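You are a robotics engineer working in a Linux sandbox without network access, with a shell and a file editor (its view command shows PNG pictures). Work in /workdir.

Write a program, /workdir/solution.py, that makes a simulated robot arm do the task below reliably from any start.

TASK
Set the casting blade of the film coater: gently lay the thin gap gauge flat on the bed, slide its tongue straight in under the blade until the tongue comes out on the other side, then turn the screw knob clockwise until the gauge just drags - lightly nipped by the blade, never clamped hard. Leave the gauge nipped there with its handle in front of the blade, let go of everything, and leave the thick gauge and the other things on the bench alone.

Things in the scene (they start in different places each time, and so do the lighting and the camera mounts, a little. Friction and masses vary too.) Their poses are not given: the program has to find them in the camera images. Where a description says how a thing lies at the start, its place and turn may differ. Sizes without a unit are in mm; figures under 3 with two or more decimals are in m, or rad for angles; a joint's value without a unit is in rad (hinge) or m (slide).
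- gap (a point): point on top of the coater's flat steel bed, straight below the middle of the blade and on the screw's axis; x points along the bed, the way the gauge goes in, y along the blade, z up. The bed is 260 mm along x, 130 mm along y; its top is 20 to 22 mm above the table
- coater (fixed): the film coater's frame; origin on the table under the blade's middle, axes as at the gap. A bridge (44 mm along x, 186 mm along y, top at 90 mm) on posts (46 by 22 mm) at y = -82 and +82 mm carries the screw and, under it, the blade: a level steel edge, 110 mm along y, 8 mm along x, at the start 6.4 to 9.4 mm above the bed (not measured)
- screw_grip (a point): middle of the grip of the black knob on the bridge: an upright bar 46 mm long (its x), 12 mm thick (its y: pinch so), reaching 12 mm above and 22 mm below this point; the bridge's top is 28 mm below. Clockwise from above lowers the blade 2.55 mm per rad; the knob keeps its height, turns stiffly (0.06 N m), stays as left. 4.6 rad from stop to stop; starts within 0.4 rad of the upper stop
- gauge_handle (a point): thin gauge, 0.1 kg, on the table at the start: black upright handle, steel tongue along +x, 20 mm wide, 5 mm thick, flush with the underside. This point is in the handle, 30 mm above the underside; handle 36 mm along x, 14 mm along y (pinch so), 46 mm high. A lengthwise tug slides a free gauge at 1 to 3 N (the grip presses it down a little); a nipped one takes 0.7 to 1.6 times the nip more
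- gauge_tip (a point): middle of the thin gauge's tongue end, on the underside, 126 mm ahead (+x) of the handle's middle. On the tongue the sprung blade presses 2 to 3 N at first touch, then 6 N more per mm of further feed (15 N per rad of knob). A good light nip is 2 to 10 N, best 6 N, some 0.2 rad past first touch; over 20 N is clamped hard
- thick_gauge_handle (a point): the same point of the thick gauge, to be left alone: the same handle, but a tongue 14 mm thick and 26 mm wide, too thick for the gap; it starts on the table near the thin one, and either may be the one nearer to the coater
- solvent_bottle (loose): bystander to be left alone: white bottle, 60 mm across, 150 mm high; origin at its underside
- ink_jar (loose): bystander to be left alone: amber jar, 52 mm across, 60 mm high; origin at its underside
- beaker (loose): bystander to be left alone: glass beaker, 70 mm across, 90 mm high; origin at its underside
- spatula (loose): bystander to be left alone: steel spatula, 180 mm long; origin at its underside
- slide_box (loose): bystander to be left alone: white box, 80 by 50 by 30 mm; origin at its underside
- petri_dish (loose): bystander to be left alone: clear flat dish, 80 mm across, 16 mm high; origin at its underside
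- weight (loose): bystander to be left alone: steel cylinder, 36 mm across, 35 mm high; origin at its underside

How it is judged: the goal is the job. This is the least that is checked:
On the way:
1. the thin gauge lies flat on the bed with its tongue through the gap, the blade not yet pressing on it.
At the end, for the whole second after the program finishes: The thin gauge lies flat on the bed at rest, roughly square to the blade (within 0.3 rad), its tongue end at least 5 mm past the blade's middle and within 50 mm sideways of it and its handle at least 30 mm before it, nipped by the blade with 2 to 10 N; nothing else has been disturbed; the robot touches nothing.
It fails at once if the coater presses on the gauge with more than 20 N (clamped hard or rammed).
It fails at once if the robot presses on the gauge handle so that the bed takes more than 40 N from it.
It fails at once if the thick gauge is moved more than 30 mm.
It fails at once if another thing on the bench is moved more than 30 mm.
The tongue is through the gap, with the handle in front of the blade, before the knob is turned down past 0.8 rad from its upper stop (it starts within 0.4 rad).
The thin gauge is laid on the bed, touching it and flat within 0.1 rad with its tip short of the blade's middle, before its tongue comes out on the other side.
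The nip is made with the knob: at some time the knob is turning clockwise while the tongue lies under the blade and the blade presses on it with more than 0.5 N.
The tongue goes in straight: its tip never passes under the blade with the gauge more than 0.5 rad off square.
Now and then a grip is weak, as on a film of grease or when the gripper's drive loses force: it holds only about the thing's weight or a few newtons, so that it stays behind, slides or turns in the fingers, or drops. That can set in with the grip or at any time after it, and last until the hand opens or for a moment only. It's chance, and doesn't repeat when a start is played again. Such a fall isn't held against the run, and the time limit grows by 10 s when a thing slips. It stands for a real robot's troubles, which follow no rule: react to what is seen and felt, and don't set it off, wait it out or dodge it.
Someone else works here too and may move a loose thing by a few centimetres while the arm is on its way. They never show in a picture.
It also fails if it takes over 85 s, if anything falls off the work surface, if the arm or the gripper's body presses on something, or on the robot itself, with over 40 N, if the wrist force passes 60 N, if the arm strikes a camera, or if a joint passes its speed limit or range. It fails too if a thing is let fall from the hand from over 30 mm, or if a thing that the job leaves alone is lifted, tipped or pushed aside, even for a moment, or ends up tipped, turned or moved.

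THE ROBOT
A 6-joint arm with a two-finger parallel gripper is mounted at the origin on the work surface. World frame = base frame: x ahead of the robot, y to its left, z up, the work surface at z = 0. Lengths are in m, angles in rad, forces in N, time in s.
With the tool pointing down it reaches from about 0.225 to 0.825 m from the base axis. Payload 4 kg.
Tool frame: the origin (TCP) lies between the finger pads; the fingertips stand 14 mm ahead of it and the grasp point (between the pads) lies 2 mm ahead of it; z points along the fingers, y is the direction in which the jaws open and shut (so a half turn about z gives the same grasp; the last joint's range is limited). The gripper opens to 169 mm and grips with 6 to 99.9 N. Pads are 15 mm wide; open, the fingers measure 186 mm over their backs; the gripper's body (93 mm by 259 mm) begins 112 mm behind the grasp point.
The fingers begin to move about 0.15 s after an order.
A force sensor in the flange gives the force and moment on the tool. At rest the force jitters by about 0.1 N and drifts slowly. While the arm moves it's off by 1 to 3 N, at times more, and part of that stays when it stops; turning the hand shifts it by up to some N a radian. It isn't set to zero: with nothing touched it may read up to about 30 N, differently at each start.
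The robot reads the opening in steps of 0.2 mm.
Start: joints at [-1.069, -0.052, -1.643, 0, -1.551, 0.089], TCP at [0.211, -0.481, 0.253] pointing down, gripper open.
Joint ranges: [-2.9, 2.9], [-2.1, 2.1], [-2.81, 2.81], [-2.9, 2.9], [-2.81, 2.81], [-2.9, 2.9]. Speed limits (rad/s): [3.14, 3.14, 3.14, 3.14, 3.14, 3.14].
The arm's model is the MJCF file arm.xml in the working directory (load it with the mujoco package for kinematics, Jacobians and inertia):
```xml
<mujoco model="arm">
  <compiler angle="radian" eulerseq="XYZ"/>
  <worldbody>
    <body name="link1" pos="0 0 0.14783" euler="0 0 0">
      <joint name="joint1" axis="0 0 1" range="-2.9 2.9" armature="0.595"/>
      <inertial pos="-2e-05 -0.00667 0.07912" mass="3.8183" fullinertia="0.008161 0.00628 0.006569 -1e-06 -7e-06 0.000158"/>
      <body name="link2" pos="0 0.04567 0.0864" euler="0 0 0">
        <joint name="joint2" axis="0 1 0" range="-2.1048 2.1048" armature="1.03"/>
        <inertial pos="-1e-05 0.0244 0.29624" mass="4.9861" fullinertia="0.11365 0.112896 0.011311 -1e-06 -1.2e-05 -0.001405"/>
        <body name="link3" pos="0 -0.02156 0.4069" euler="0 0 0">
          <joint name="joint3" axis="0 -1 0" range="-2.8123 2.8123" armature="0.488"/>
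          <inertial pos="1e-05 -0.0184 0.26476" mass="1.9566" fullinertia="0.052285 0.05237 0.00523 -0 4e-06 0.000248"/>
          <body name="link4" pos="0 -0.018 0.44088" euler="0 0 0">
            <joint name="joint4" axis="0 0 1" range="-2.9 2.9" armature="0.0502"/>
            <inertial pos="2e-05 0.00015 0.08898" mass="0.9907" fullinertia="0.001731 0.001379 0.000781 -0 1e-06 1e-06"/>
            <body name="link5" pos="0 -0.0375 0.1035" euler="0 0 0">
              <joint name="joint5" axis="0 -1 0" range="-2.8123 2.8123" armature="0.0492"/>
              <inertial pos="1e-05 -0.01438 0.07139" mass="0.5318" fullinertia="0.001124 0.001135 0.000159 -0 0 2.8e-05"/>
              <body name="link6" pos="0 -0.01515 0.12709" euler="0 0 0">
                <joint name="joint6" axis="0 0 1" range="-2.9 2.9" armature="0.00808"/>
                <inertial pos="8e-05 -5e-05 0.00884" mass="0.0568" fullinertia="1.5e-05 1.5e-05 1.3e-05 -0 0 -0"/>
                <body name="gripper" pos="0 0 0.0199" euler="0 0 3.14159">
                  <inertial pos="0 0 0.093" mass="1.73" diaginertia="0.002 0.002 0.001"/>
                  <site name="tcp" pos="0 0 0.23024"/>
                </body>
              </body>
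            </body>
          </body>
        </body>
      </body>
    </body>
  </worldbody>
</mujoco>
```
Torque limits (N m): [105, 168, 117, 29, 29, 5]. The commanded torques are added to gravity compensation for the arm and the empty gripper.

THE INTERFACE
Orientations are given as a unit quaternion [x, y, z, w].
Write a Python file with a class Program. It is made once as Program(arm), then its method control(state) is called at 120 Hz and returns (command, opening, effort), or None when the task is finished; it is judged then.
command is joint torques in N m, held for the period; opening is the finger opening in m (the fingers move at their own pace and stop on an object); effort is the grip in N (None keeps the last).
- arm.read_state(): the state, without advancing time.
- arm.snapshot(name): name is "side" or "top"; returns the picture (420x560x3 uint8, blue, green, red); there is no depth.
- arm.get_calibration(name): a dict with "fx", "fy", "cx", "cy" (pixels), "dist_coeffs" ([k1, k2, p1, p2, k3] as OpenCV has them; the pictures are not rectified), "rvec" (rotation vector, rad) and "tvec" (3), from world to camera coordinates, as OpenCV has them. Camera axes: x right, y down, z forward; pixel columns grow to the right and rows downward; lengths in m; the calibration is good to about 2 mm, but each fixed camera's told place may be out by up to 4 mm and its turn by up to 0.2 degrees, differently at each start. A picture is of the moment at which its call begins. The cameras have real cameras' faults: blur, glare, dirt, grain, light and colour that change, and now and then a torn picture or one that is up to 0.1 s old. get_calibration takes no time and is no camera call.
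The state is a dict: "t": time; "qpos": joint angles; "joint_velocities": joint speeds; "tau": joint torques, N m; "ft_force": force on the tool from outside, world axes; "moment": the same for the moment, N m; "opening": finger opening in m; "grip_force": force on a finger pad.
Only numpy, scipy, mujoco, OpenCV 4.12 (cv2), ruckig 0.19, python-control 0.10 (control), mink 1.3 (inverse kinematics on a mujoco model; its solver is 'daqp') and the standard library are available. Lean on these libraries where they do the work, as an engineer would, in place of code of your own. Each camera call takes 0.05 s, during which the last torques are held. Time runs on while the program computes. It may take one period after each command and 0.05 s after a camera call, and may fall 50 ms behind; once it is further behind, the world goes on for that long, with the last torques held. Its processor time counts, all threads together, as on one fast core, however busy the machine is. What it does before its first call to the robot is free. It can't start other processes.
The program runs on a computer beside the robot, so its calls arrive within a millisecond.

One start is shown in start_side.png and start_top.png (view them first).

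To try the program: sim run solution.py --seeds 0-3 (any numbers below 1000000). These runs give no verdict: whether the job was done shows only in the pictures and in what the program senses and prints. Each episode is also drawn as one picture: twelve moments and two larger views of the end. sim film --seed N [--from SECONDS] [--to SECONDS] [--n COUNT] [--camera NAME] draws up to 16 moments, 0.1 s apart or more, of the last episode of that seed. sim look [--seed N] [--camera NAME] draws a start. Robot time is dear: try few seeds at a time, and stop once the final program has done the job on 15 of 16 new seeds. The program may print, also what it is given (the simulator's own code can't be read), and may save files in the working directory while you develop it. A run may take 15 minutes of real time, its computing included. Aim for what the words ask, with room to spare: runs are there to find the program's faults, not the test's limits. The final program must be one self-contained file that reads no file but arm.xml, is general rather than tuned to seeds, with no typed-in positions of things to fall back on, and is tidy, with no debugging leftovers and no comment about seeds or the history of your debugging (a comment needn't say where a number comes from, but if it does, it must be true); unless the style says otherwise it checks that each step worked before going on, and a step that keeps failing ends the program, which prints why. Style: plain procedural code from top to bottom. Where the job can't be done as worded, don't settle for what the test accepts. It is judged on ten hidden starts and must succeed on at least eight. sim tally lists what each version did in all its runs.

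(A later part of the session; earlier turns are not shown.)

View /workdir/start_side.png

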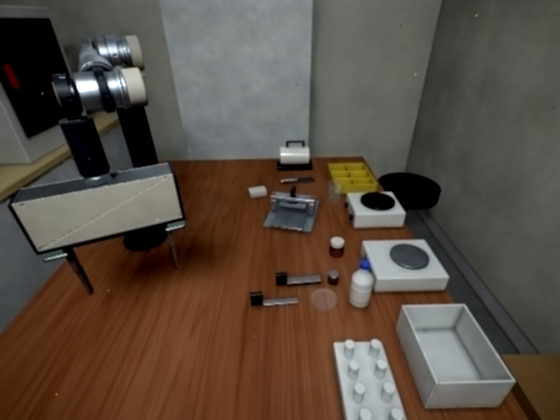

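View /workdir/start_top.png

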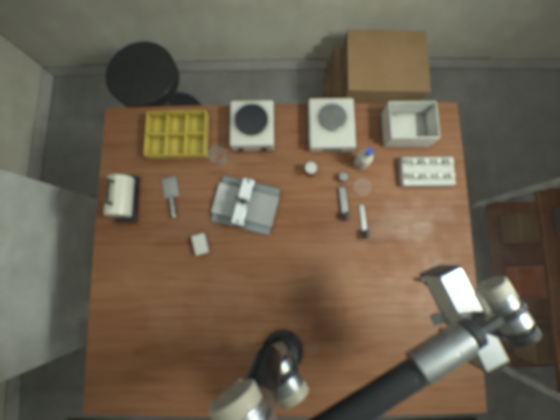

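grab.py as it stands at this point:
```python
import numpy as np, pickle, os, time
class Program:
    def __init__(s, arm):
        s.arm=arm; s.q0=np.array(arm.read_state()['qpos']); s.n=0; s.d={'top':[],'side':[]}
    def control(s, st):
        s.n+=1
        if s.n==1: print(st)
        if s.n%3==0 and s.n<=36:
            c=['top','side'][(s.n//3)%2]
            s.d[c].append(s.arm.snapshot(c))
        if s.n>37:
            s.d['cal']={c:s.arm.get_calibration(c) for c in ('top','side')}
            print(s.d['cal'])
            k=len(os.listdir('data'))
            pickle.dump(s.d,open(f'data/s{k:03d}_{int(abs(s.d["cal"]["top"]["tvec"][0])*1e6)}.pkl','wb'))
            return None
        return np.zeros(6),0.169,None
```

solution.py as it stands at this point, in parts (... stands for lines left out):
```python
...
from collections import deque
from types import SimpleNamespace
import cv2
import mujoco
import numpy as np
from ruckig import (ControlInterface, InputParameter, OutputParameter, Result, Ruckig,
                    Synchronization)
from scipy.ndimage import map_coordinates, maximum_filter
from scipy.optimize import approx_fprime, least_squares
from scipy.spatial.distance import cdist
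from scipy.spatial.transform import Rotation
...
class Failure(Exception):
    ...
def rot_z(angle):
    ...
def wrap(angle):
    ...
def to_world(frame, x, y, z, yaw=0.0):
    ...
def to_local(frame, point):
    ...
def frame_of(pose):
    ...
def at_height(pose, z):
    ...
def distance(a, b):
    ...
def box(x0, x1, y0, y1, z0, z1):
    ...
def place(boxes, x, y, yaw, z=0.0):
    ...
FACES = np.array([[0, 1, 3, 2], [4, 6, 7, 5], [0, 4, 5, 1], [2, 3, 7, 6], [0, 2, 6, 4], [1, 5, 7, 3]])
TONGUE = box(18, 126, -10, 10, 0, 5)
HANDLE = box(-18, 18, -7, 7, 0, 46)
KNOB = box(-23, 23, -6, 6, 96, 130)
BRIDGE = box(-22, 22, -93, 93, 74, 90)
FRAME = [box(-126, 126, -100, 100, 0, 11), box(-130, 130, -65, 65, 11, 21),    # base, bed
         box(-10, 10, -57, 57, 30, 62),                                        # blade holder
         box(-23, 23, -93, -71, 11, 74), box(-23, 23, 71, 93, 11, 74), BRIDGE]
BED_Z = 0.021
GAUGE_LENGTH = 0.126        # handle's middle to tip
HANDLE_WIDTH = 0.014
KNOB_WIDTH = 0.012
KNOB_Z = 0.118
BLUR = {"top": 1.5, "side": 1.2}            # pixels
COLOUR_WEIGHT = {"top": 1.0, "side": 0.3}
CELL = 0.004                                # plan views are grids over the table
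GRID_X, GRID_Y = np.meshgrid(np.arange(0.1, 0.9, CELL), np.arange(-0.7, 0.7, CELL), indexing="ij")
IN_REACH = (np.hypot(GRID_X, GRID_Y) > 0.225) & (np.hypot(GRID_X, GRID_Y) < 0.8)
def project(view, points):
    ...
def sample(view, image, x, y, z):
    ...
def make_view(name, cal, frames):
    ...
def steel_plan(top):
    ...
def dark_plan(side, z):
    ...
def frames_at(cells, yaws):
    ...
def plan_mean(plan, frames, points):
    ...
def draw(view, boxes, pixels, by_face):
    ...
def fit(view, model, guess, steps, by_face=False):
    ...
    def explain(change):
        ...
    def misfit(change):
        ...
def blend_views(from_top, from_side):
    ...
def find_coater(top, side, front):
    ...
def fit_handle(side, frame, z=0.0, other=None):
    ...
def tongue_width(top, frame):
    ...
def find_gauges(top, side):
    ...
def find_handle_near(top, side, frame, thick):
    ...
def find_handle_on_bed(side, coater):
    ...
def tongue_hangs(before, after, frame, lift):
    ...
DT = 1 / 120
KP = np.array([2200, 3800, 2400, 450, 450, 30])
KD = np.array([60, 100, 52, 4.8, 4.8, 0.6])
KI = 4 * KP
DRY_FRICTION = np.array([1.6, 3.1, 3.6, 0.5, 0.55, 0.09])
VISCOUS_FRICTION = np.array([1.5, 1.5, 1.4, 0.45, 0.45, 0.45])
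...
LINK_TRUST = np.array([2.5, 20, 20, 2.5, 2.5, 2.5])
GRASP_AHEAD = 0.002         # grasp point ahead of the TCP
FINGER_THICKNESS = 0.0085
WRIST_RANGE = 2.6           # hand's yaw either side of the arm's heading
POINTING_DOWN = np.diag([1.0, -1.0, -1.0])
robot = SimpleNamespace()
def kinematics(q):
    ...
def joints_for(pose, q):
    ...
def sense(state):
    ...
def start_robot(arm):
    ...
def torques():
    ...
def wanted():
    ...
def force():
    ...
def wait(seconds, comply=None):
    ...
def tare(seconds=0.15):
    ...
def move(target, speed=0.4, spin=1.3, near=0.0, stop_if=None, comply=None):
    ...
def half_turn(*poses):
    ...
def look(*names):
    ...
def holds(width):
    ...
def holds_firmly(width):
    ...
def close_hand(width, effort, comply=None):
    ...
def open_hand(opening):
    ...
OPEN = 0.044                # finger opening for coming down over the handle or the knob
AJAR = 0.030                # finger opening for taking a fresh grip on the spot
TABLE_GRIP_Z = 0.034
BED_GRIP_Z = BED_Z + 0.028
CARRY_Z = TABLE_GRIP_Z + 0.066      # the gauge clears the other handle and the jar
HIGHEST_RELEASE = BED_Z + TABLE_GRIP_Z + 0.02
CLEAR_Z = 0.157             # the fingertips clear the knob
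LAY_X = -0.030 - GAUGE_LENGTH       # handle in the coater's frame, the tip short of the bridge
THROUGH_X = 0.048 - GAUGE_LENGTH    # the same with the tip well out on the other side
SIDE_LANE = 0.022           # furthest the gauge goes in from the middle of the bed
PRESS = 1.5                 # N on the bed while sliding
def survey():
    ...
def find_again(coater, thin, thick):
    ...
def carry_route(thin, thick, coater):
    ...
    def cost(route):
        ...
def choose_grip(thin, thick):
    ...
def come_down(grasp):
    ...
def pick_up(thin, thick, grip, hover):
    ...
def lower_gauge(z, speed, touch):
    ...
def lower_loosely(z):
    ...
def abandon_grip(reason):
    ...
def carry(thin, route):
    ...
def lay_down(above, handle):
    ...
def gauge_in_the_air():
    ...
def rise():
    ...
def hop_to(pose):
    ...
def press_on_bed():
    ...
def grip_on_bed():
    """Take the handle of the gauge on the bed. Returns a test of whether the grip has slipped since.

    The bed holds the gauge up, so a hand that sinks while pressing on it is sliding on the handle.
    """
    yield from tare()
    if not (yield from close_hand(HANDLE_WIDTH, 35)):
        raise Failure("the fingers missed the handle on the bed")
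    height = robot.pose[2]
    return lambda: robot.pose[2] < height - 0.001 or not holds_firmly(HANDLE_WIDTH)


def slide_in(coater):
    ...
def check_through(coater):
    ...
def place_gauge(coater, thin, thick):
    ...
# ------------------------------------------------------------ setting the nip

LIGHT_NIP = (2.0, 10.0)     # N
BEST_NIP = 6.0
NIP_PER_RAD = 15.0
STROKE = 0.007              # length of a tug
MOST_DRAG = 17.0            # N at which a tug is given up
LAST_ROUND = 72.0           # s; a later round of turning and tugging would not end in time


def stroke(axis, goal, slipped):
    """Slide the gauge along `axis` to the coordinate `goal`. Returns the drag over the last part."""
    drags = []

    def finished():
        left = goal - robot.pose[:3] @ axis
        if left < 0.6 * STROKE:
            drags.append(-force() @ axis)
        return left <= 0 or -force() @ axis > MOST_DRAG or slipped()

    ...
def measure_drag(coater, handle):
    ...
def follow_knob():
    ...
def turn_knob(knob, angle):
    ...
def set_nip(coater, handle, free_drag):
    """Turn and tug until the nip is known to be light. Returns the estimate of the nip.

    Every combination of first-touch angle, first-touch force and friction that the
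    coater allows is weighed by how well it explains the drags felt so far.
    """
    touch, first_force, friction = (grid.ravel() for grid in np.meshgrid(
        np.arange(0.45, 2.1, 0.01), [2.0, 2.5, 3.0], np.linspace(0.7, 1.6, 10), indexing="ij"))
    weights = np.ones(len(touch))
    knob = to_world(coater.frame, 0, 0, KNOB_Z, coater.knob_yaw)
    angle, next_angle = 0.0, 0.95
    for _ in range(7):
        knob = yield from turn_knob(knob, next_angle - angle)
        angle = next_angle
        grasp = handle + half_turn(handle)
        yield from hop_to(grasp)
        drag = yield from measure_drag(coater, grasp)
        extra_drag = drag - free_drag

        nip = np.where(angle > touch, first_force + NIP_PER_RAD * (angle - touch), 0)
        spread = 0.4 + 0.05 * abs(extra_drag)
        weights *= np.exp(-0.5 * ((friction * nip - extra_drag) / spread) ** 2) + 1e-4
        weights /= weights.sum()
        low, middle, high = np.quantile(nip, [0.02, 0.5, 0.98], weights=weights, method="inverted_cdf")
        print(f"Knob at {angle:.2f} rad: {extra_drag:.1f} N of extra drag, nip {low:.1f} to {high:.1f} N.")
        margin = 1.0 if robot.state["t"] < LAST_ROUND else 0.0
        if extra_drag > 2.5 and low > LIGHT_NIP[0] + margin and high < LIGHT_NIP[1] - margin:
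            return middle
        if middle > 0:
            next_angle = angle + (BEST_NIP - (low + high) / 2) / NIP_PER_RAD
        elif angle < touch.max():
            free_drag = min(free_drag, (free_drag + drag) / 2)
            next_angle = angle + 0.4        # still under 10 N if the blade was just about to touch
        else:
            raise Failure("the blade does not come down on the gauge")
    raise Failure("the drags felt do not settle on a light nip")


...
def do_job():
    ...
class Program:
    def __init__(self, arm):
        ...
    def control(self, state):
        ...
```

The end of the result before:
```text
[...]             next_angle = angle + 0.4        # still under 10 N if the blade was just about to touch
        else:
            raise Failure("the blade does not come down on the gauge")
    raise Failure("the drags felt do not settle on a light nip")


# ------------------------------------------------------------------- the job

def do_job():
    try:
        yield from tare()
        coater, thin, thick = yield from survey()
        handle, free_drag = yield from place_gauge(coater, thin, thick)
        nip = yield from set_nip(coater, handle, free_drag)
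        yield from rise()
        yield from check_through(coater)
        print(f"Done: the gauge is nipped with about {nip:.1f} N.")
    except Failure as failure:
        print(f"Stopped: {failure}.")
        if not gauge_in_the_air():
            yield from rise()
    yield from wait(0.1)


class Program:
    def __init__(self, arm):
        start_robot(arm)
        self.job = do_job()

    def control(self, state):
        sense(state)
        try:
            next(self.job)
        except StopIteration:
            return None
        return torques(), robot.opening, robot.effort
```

```bash
cd /workdir; python - <<'E'
s=open('solution.py').read()
def rep(a,b):
    global s
    assert s.count(a)>=1,a
    s=s.replace(a,b)
rep('''    height = robot.pose[2]
    return lambda: robot.pose[2] < height - 0.001 or not holds_firmly(HANDLE_WIDTH)
''','''    height, has_slipped = robot.pose[2], False

    def slipped():
        nonlocal has_slipped
        has_slipped = has_slipped or robot.pose[2] < height - 0.0008 or not holds_firmly(HANDLE_WIDTH)
        return has_slipped

    return slipped
''')
rep("        return left <= 0 or -force() @ axis > MOST_DRAG or slipped()","        return slipped() or left <= 0 or -force() @ axis > MOST_DRAG")
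rep('''    knob = to_world(coater.frame, 0, 0, KNOB_Z, coater.knob_yaw)
    angle, next_angle = 0.0, 0.95
''','''    angle, next_angle = 0.08, 0.95      # the first grip errs clockwise, away from the upper stop
    knob = to_world(coater.frame, 0, 0, KNOB_Z, coater.knob_yaw - angle)
''')
rep("LAST_ROUND = 72.0           # s; a later round of turning and tugging would not end in time","LAST_ROUND = 72.0           # s; after this there is no time to improve on a nip that is already light")
open('solution.py','w').write(s)
s=open('grab.py').read().replace("s.n%3==0 and s.n<=36","s.n<=6").replace("(s.n//3)%2","s.n%2").replace("s.n>37","s.n>6").replace("print(st)","pass").replace("print(s.d['cal'])","pass").replace("f'data/s{k:03d}_","f'data/t_")
open('grab.py','w').write(s)
E
sim run grab.py --seeds 100-139 | tail -1
cat > t11.py <<'E'
from solution import *; import glob,pickle,solution
np.set_printoptions(precision=3,suppress=True,linewidth=220)
T=[]
for f in sorted(glob.glob('data/t_*')):
    d=pickle.load(open(f,'rb')); top,side=(make_view(n,d['cal'][n],d[n]) for n in('top','side'))
    g=sorted(find_gauges(top,side),key=lambda g:g.width); im=cv2.resize(d['top'][1][140:270,200:410],None,fx=1.8,fy=1.8,interpolation=cv2.INTER_CUBIC)
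    P=lambda p:tuple(((project(top,p[:3])-[199.5,139.5])*1.8).astype(int))
    for a,col in zip(g,[(0,255,0),(0,0,255)]):
        for x in (0,.126): cv2.circle(im,P(to_world(a.top_frame,x,0,.01)),1,col,-1)
    try:
        c=find_coater(top,side,g[0].frame); r=carry_route(*g,c)
        for x in(-.13,.13):
            for y in(-.1,.1): cv2.circle(im,P(to_world(c.frame,x,y,.01)),2,(255,0,0),-1)
        cv2.circle(im,P(at_height(r[-1],.02)),3,(255,0,255),1)
        print(len(T),c.frame,((c.side_frame-c.frame)*1e3).round(),round(c.knob_yaw,2),g[0].frame,((g[0].side_frame-g[0].top_frame)*1e3)[:2].round(),round(g[1].width/g[0].width,2),to_local(c.frame,g[1].frame))
    except Exception as e: print(len(T),f,'FAIL',repr(e),len(g))
    cv2.putText(im,str(len(T)),(3,15),0,.5,(0,255,255)); T.append(im)
T+=[T[0]*0]*(-len(T)%5); cv2.imwrite('z.png',np.vstack([np.hstack(T[i:i+5]) for i in range(0,len(T),5)]))
E
OPENBLAS_NUM_THREADS=1 python t11.py
```

View /workdir/z.png

```text
40 run
0 [0.468 0.124 1.791] [ 0.  0. 10.] -0.17 [ 0.381 -0.343 -0.004] [  8. -12.] 1.3 [-0.509  0.15 ]
1 [0.487 0.011 1.472] [  3.   4. -18.] 0.01 [ 0.442 -0.367 -0.121] [-1. -3.] 1.23 [-0.286 -0.038]
2 [0.633 0.066 1.668] [ 2. -4. 12.] -0.15 [ 0.45  -0.265  0.078] [  8. -12.] 1.21 [-0.462  0.181]
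3 [0.536 0.095 1.426] [ -1.  -6. -16.] -0.17 [ 0.401 -0.443 -0.114] [ -2. -11.] 1.21 [-0.406 -0.016]
4 [ 0.593 -0.027  1.687] [-1. -4.  9.] -0.0 [ 0.509 -0.276  0.186] [2. 7.] 1.39 [-0.291  0.14 ]
5 [ 0.603 -0.029  1.63 ] [-3. -2.  5.] -0.29 [ 0.454 -0.322 -0.137] [ -3. -10.] 1.32 [-0.22   0.152]
6 [0.492 0.123 1.691] [-3.  0. 18.] -0.29 [ 0.432 -0.307 -0.06 ] [ 0. -4.] 1.27 [-0.448  0.189]
7 [ 0.601 -0.056  1.638] [-1. -3.  9.] 0.04 [ 0.477 -0.338  0.254] [2. 5.] 1.33 [-0.167  0.175]
8 [0.647 0.061 1.632] [ -0.  -5. -18.] -0.18 [ 0.482 -0.317  0.016] [3. 7.] 1.39 [-0.448  0.226]
9 [ 0.516 -0.012  1.832] [-1.  5. -4.] -0.16 [ 0.46  -0.355 -0.32 ] [-4. -1.] 1.38 [-0.445  0.181]
10 [0.474 0.107 1.724] [-4.  6. 11.] -0.31 [ 0.404 -0.353 -0.324] [2. 5.] 1.26 [-0.395  0.122]
11 [0.522 0.103 1.249] [  0. -14.  -8.] 0.0 [ 0.574 -0.285  0.577] [ -1. -10.] 1.42 [-0.409 -0.091]
12 [0.596 0.171 1.48 ] [  1.   1. -30.] -0.17 [ 0.523 -0.277  0.002] [-4. -8.] 1.23 [-0.59  0.07]
13 [0.556 0.087 1.38 ] [1. 3. 4.] -0.18 [ 0.499 -0.187  0.087] [ -5. -10.] 1.26 [-0.472  0.006]
14 [0.571 0.192 1.849] [-4.  4. -9.] 0.12 [ 0.423 -0.311 -0.402] [-10.  -2.] 1.38 [-0.564  0.276]
15 [0.531 0.087 1.569] [ 4.  8. -7.] -0.05 [ 0.417 -0.186  0.148] [ 7. -3.] 1.41 [-0.47   0.061]
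16 [0.597 0.036 1.47 ] [ 2. -6. -9.] -0.13 [ 0.56  -0.257  0.265] [ 3. -0.] 1.28 [-0.408  0.114]
17 [0.562 0.139 1.762] [ 2. -6.  5.] -0.14 [ 0.486 -0.352 -0.076] [ 7. -3.] 1.4 [-0.351  0.162]
18 [ 0.559 -0.01   1.268] [-0. -4. -3.] -0.19 [ 0.527 -0.222  0.074] [-3.  1.] 1.3 [-0.37  -0.027]
19 [0.624 0.121 1.383] [ 3.  6. -4.] -0.07 [ 0.476 -0.236  0.04 ] [ 6. -4.] 1.45 [-0.528  0.041]
20 [0.512 0.123 1.848] [-3.  1.  6.] -0.11 [ 0.428 -0.198  0.283] [-4.  4.] 1.27 [-0.434  0.148]
21 [0.51  0.089 1.323] [ 0.  0. -9.] -0.07 [ 0.41  -0.269  0.148] [-1. -4.] 1.3 [-0.289  0.038]
22 [0.589 0.19  1.723] [-4.  4.  4.] 0.01 [ 0.368 -0.46  -0.445] [-5.  0.] 1.31 [-0.442  0.145]
23 [0.493 0.158 1.567] [-2. -0. -8.] -0.11 [ 0.398 -0.419 -0.226] [ -2. -14.] 1.16 [-0.422  0.06 ]
24 [ 0.58  -0.006  1.518] [-1. -1. 11.] -0.25 [ 0.381 -0.421 -0.391] [-0. -8.] 1.22 [-0.242  0.142]
25 [0.534 0.078 1.63 ] [-1.  4. -4.] -0.24 [ 0.458 -0.174  0.358] [-2. -9.] 1.3 [-0.458  0.152]
26 [0.441 0.023 1.283] [ -1. -10. -14.] -0.15 [ 0.503 -0.394 -0.26 ] [-6. -1.] 1.27 [-0.276 -0.122]
27 [0.578 0.042 1.742] [ 1. -2.  5.] -0.18 [ 0.402 -0.331 -0.059] [ 3. -3.] 1.22 [-0.273  0.087]
28 [0.509 0.1   1.827] [-3.  1.  4.] -0.22 [ 0.469 -0.408 -0.419] [-2.  3.] 1.11 [-0.301  0.154]
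29 [ 0.641 -0.018  1.747] [-2.  1. -0.] -0.2 [ 0.376 -0.344  0.095] [0. 5.] 1.14 [-0.244  0.159]
30 [0.636 0.085 1.734] [-7.  0. -3.] -0.15 [ 0.519 -0.197  0.545] [-11.  -2.] 1.35 [-0.455  0.256]
31 [0.542 0.015 1.788] [ 1. -2.  4.] -0.19 [ 0.394 -0.171 -0.134] [ 5. -5.] 1.18 [-0.386  0.152]
32 [0.639 0.159 1.335] [  3.   4. -11.] -0.2 [ 0.416 -0.301  0.221] [3. 1.] 1.34 [-0.539 -0.012]
33 [0.554 0.013 1.377] [ 5.  4. -5.] -0.18 [ 0.473 -0.206 -0.028] [ 7. -7.] 1.29 [-0.412  0.051]
34 [0.566 0.095 1.546] [-1. -4. -7.] -0.01 [ 0.376 -0.429  0.143] [ 1. -1.] 1.32 [-0.336  0.128]
35 [0.522 0.074 1.362] [1. 6. 3.] -0.02 [ 0.408 -0.389 -0.219] [1. 2.] 1.26 [-0.346  0.126]
36 [0.589 0.062 1.881] [-3.  5. -0.] -0.26 [ 0.478 -0.401  0.101] [-0. -3.] 1.07 [-0.26   0.212]
37 [0.487 0.123 1.646] [-4. -4. -1.] -0.14 [ 0.566 -0.159 -0.007] [-6. -6.] 1.26 [-0.492  0.07 ]
38 [0.516 0.14  1.813] [-6.  2.  5.] -0.07 [ 0.402 -0.363 -0.432] [-6.  1.] 1.14 [-0.478  0.095]
39 [0.576 0.023 1.256] [ 2. -2. -9.] -0.27 [ 0.49  -0.302  0.197] [-1. -5.] 1.25 [-0.229 -0.062]
```

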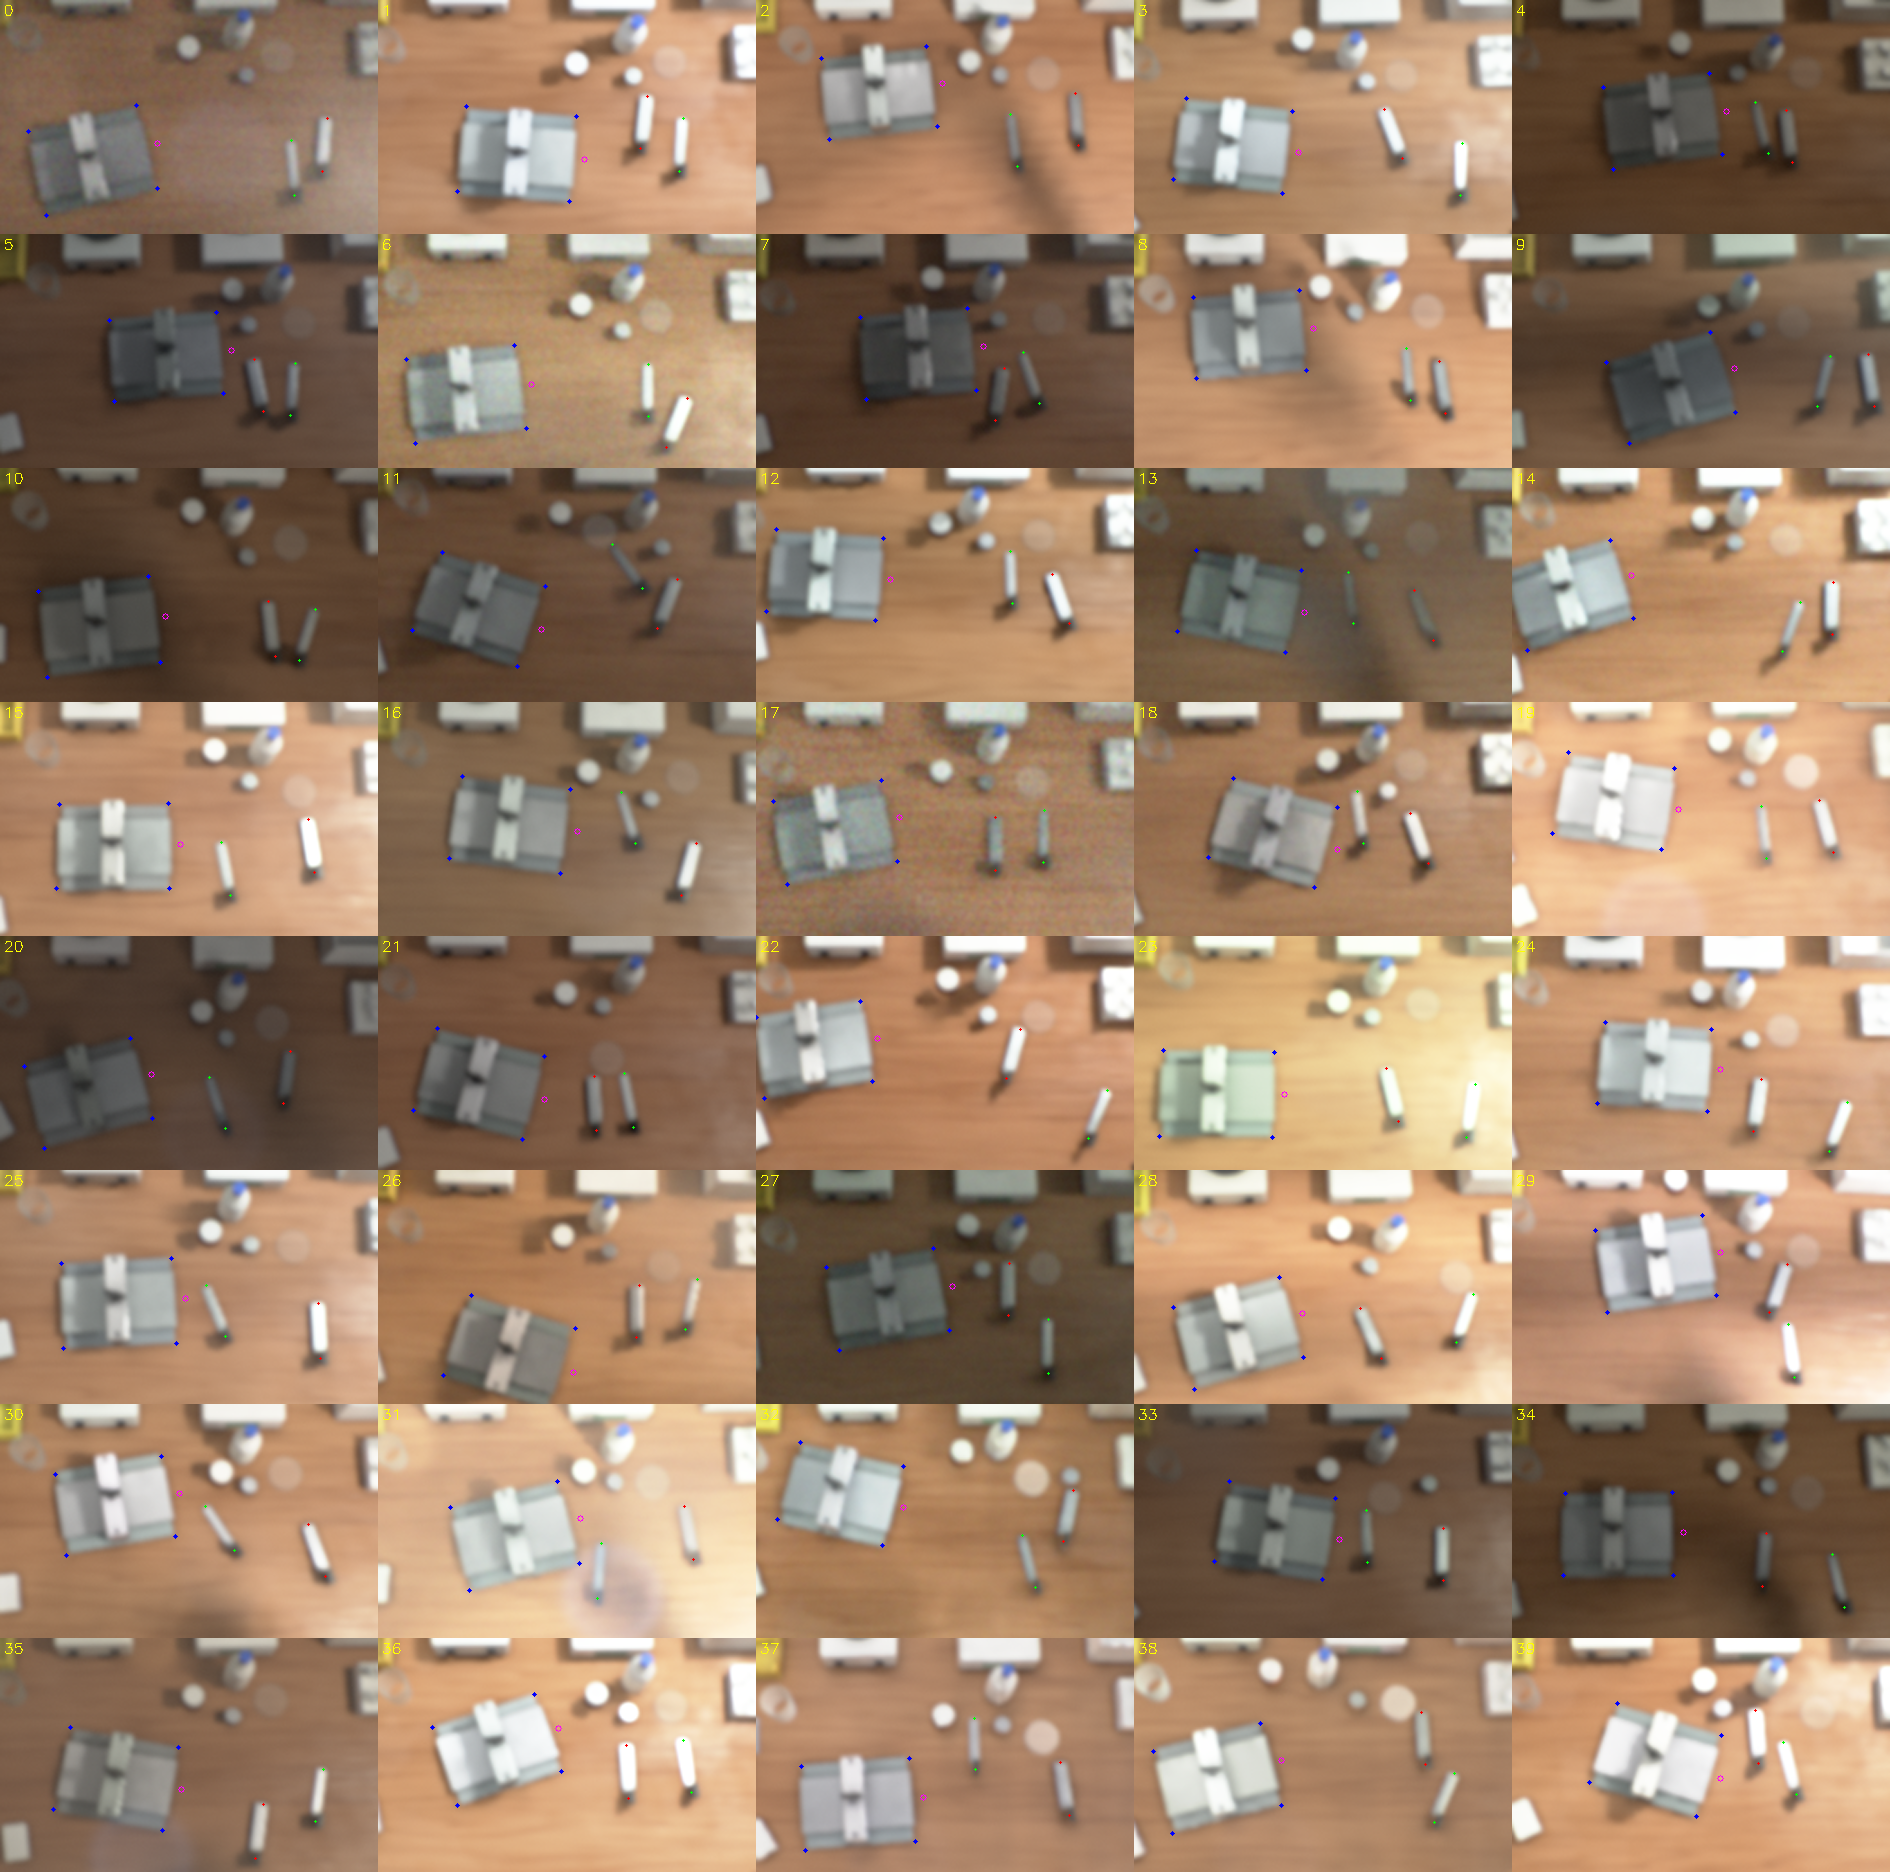

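```bash
cd /workdir; cat > t12.py <<'E'
from solution import *; import glob,pickle
np.set_printoptions(precision=2,suppress=True,linewidth=220)
T=[];R=[]
for f in sorted(glob.glob('data/t_*'))+sorted(glob.glob('data/s*')):
    d=pickle.load(open(f,'rb')); top,side=(make_view(n,d['cal'][n],d[n][:3]) for n in('top','side'))
    g=sorted(find_gauges(top,side),key=lambda g:g.width); F=[]; row=[]
    for a in g:
        fr=a.side_frame; across,along=np.mgrid[-32:41,45:115]/1000; c,s=np.cos(fr[2]),np.sin(fr[2])
        S=sample(side,side.light,fr[0]+c*along-s*across,fr[1]+s*along+c*across,0.0); S=S/np.median(S); row.append(S[::-1])
        p=np.log(np.median(S,1)); gr=abs(np.gradient(p)); gr=np.maximum(gr-.15*gr.max(),0); v=np.arange(len(p)); m=(gr*v).sum()/gr.sum()
        fr=a.top_frame; across,along=np.mgrid[-30:31,45:115]/1000
        q=np.median(sample(top,top.red,fr[0]+c*along-s*across,fr[1]+s*along+c*across,0.005),1); 
        F.append([np.log(a.width),np.log(np.sqrt((gr*(v-m)**2).sum()/gr.sum())),np.median(p)-p[5:40].min(),p[:4].mean()-p[5:40].min(),np.log(np.ptp(p))])
    R.append(np.subtract(F[1],F[0])); T.append(cv2.putText(cv2.resize(np.hstack(row)*110,None,fx=1.7,fy=1.7).clip(0,255).astype(np.uint8),str(len(T)),(3,15),0,.5,255))
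R=np.array(R); print((R<=0).sum(0),R.mean(0),R.std(0),R.min(0))
for i in np.argsort(R[:,0])[:8]: print(i,R[i])
print(); print(R[R[:,3]<.05])
T+=[T[0]*0]*(-len(T)%7); cv2.imwrite('z.png',np.vstack([np.hstack([np.pad(t,5) for t in T[i:i+7]]) for i in range(0,len(T),7)]))
E
OPENBLAS_NUM_THREADS=1 python t12.py
```

View /workdir/z.png

```text
[ 0 35  0  1  1] [ 0.24 -0.18  0.55  0.51  0.8 ] [0.06 0.3  0.23 0.26 0.35] [ 0.07 -0.79  0.13 -0.01 -0.04]
36 [ 0.07 -0.28  0.26  0.19  0.09]
28 [ 0.1  -0.42  1.02  1.13  0.98]
29 [ 0.13 -0.29  0.49  0.43  0.9 ]
38 [ 0.13  0.23  0.47 -0.01  0.15]
23 [ 0.15 -0.32  0.3   0.43  1.24]
47 [ 0.16 -0.29  0.51  0.48  0.53]
31 [ 0.17 -0.59  1.18  1.2   0.87]
50 [0.18 0.1  0.75 0.82 0.75]

[[ 0.23  0.16  0.19  0.01  0.74]
 [ 0.13  0.23  0.47 -0.01  0.15]]
```

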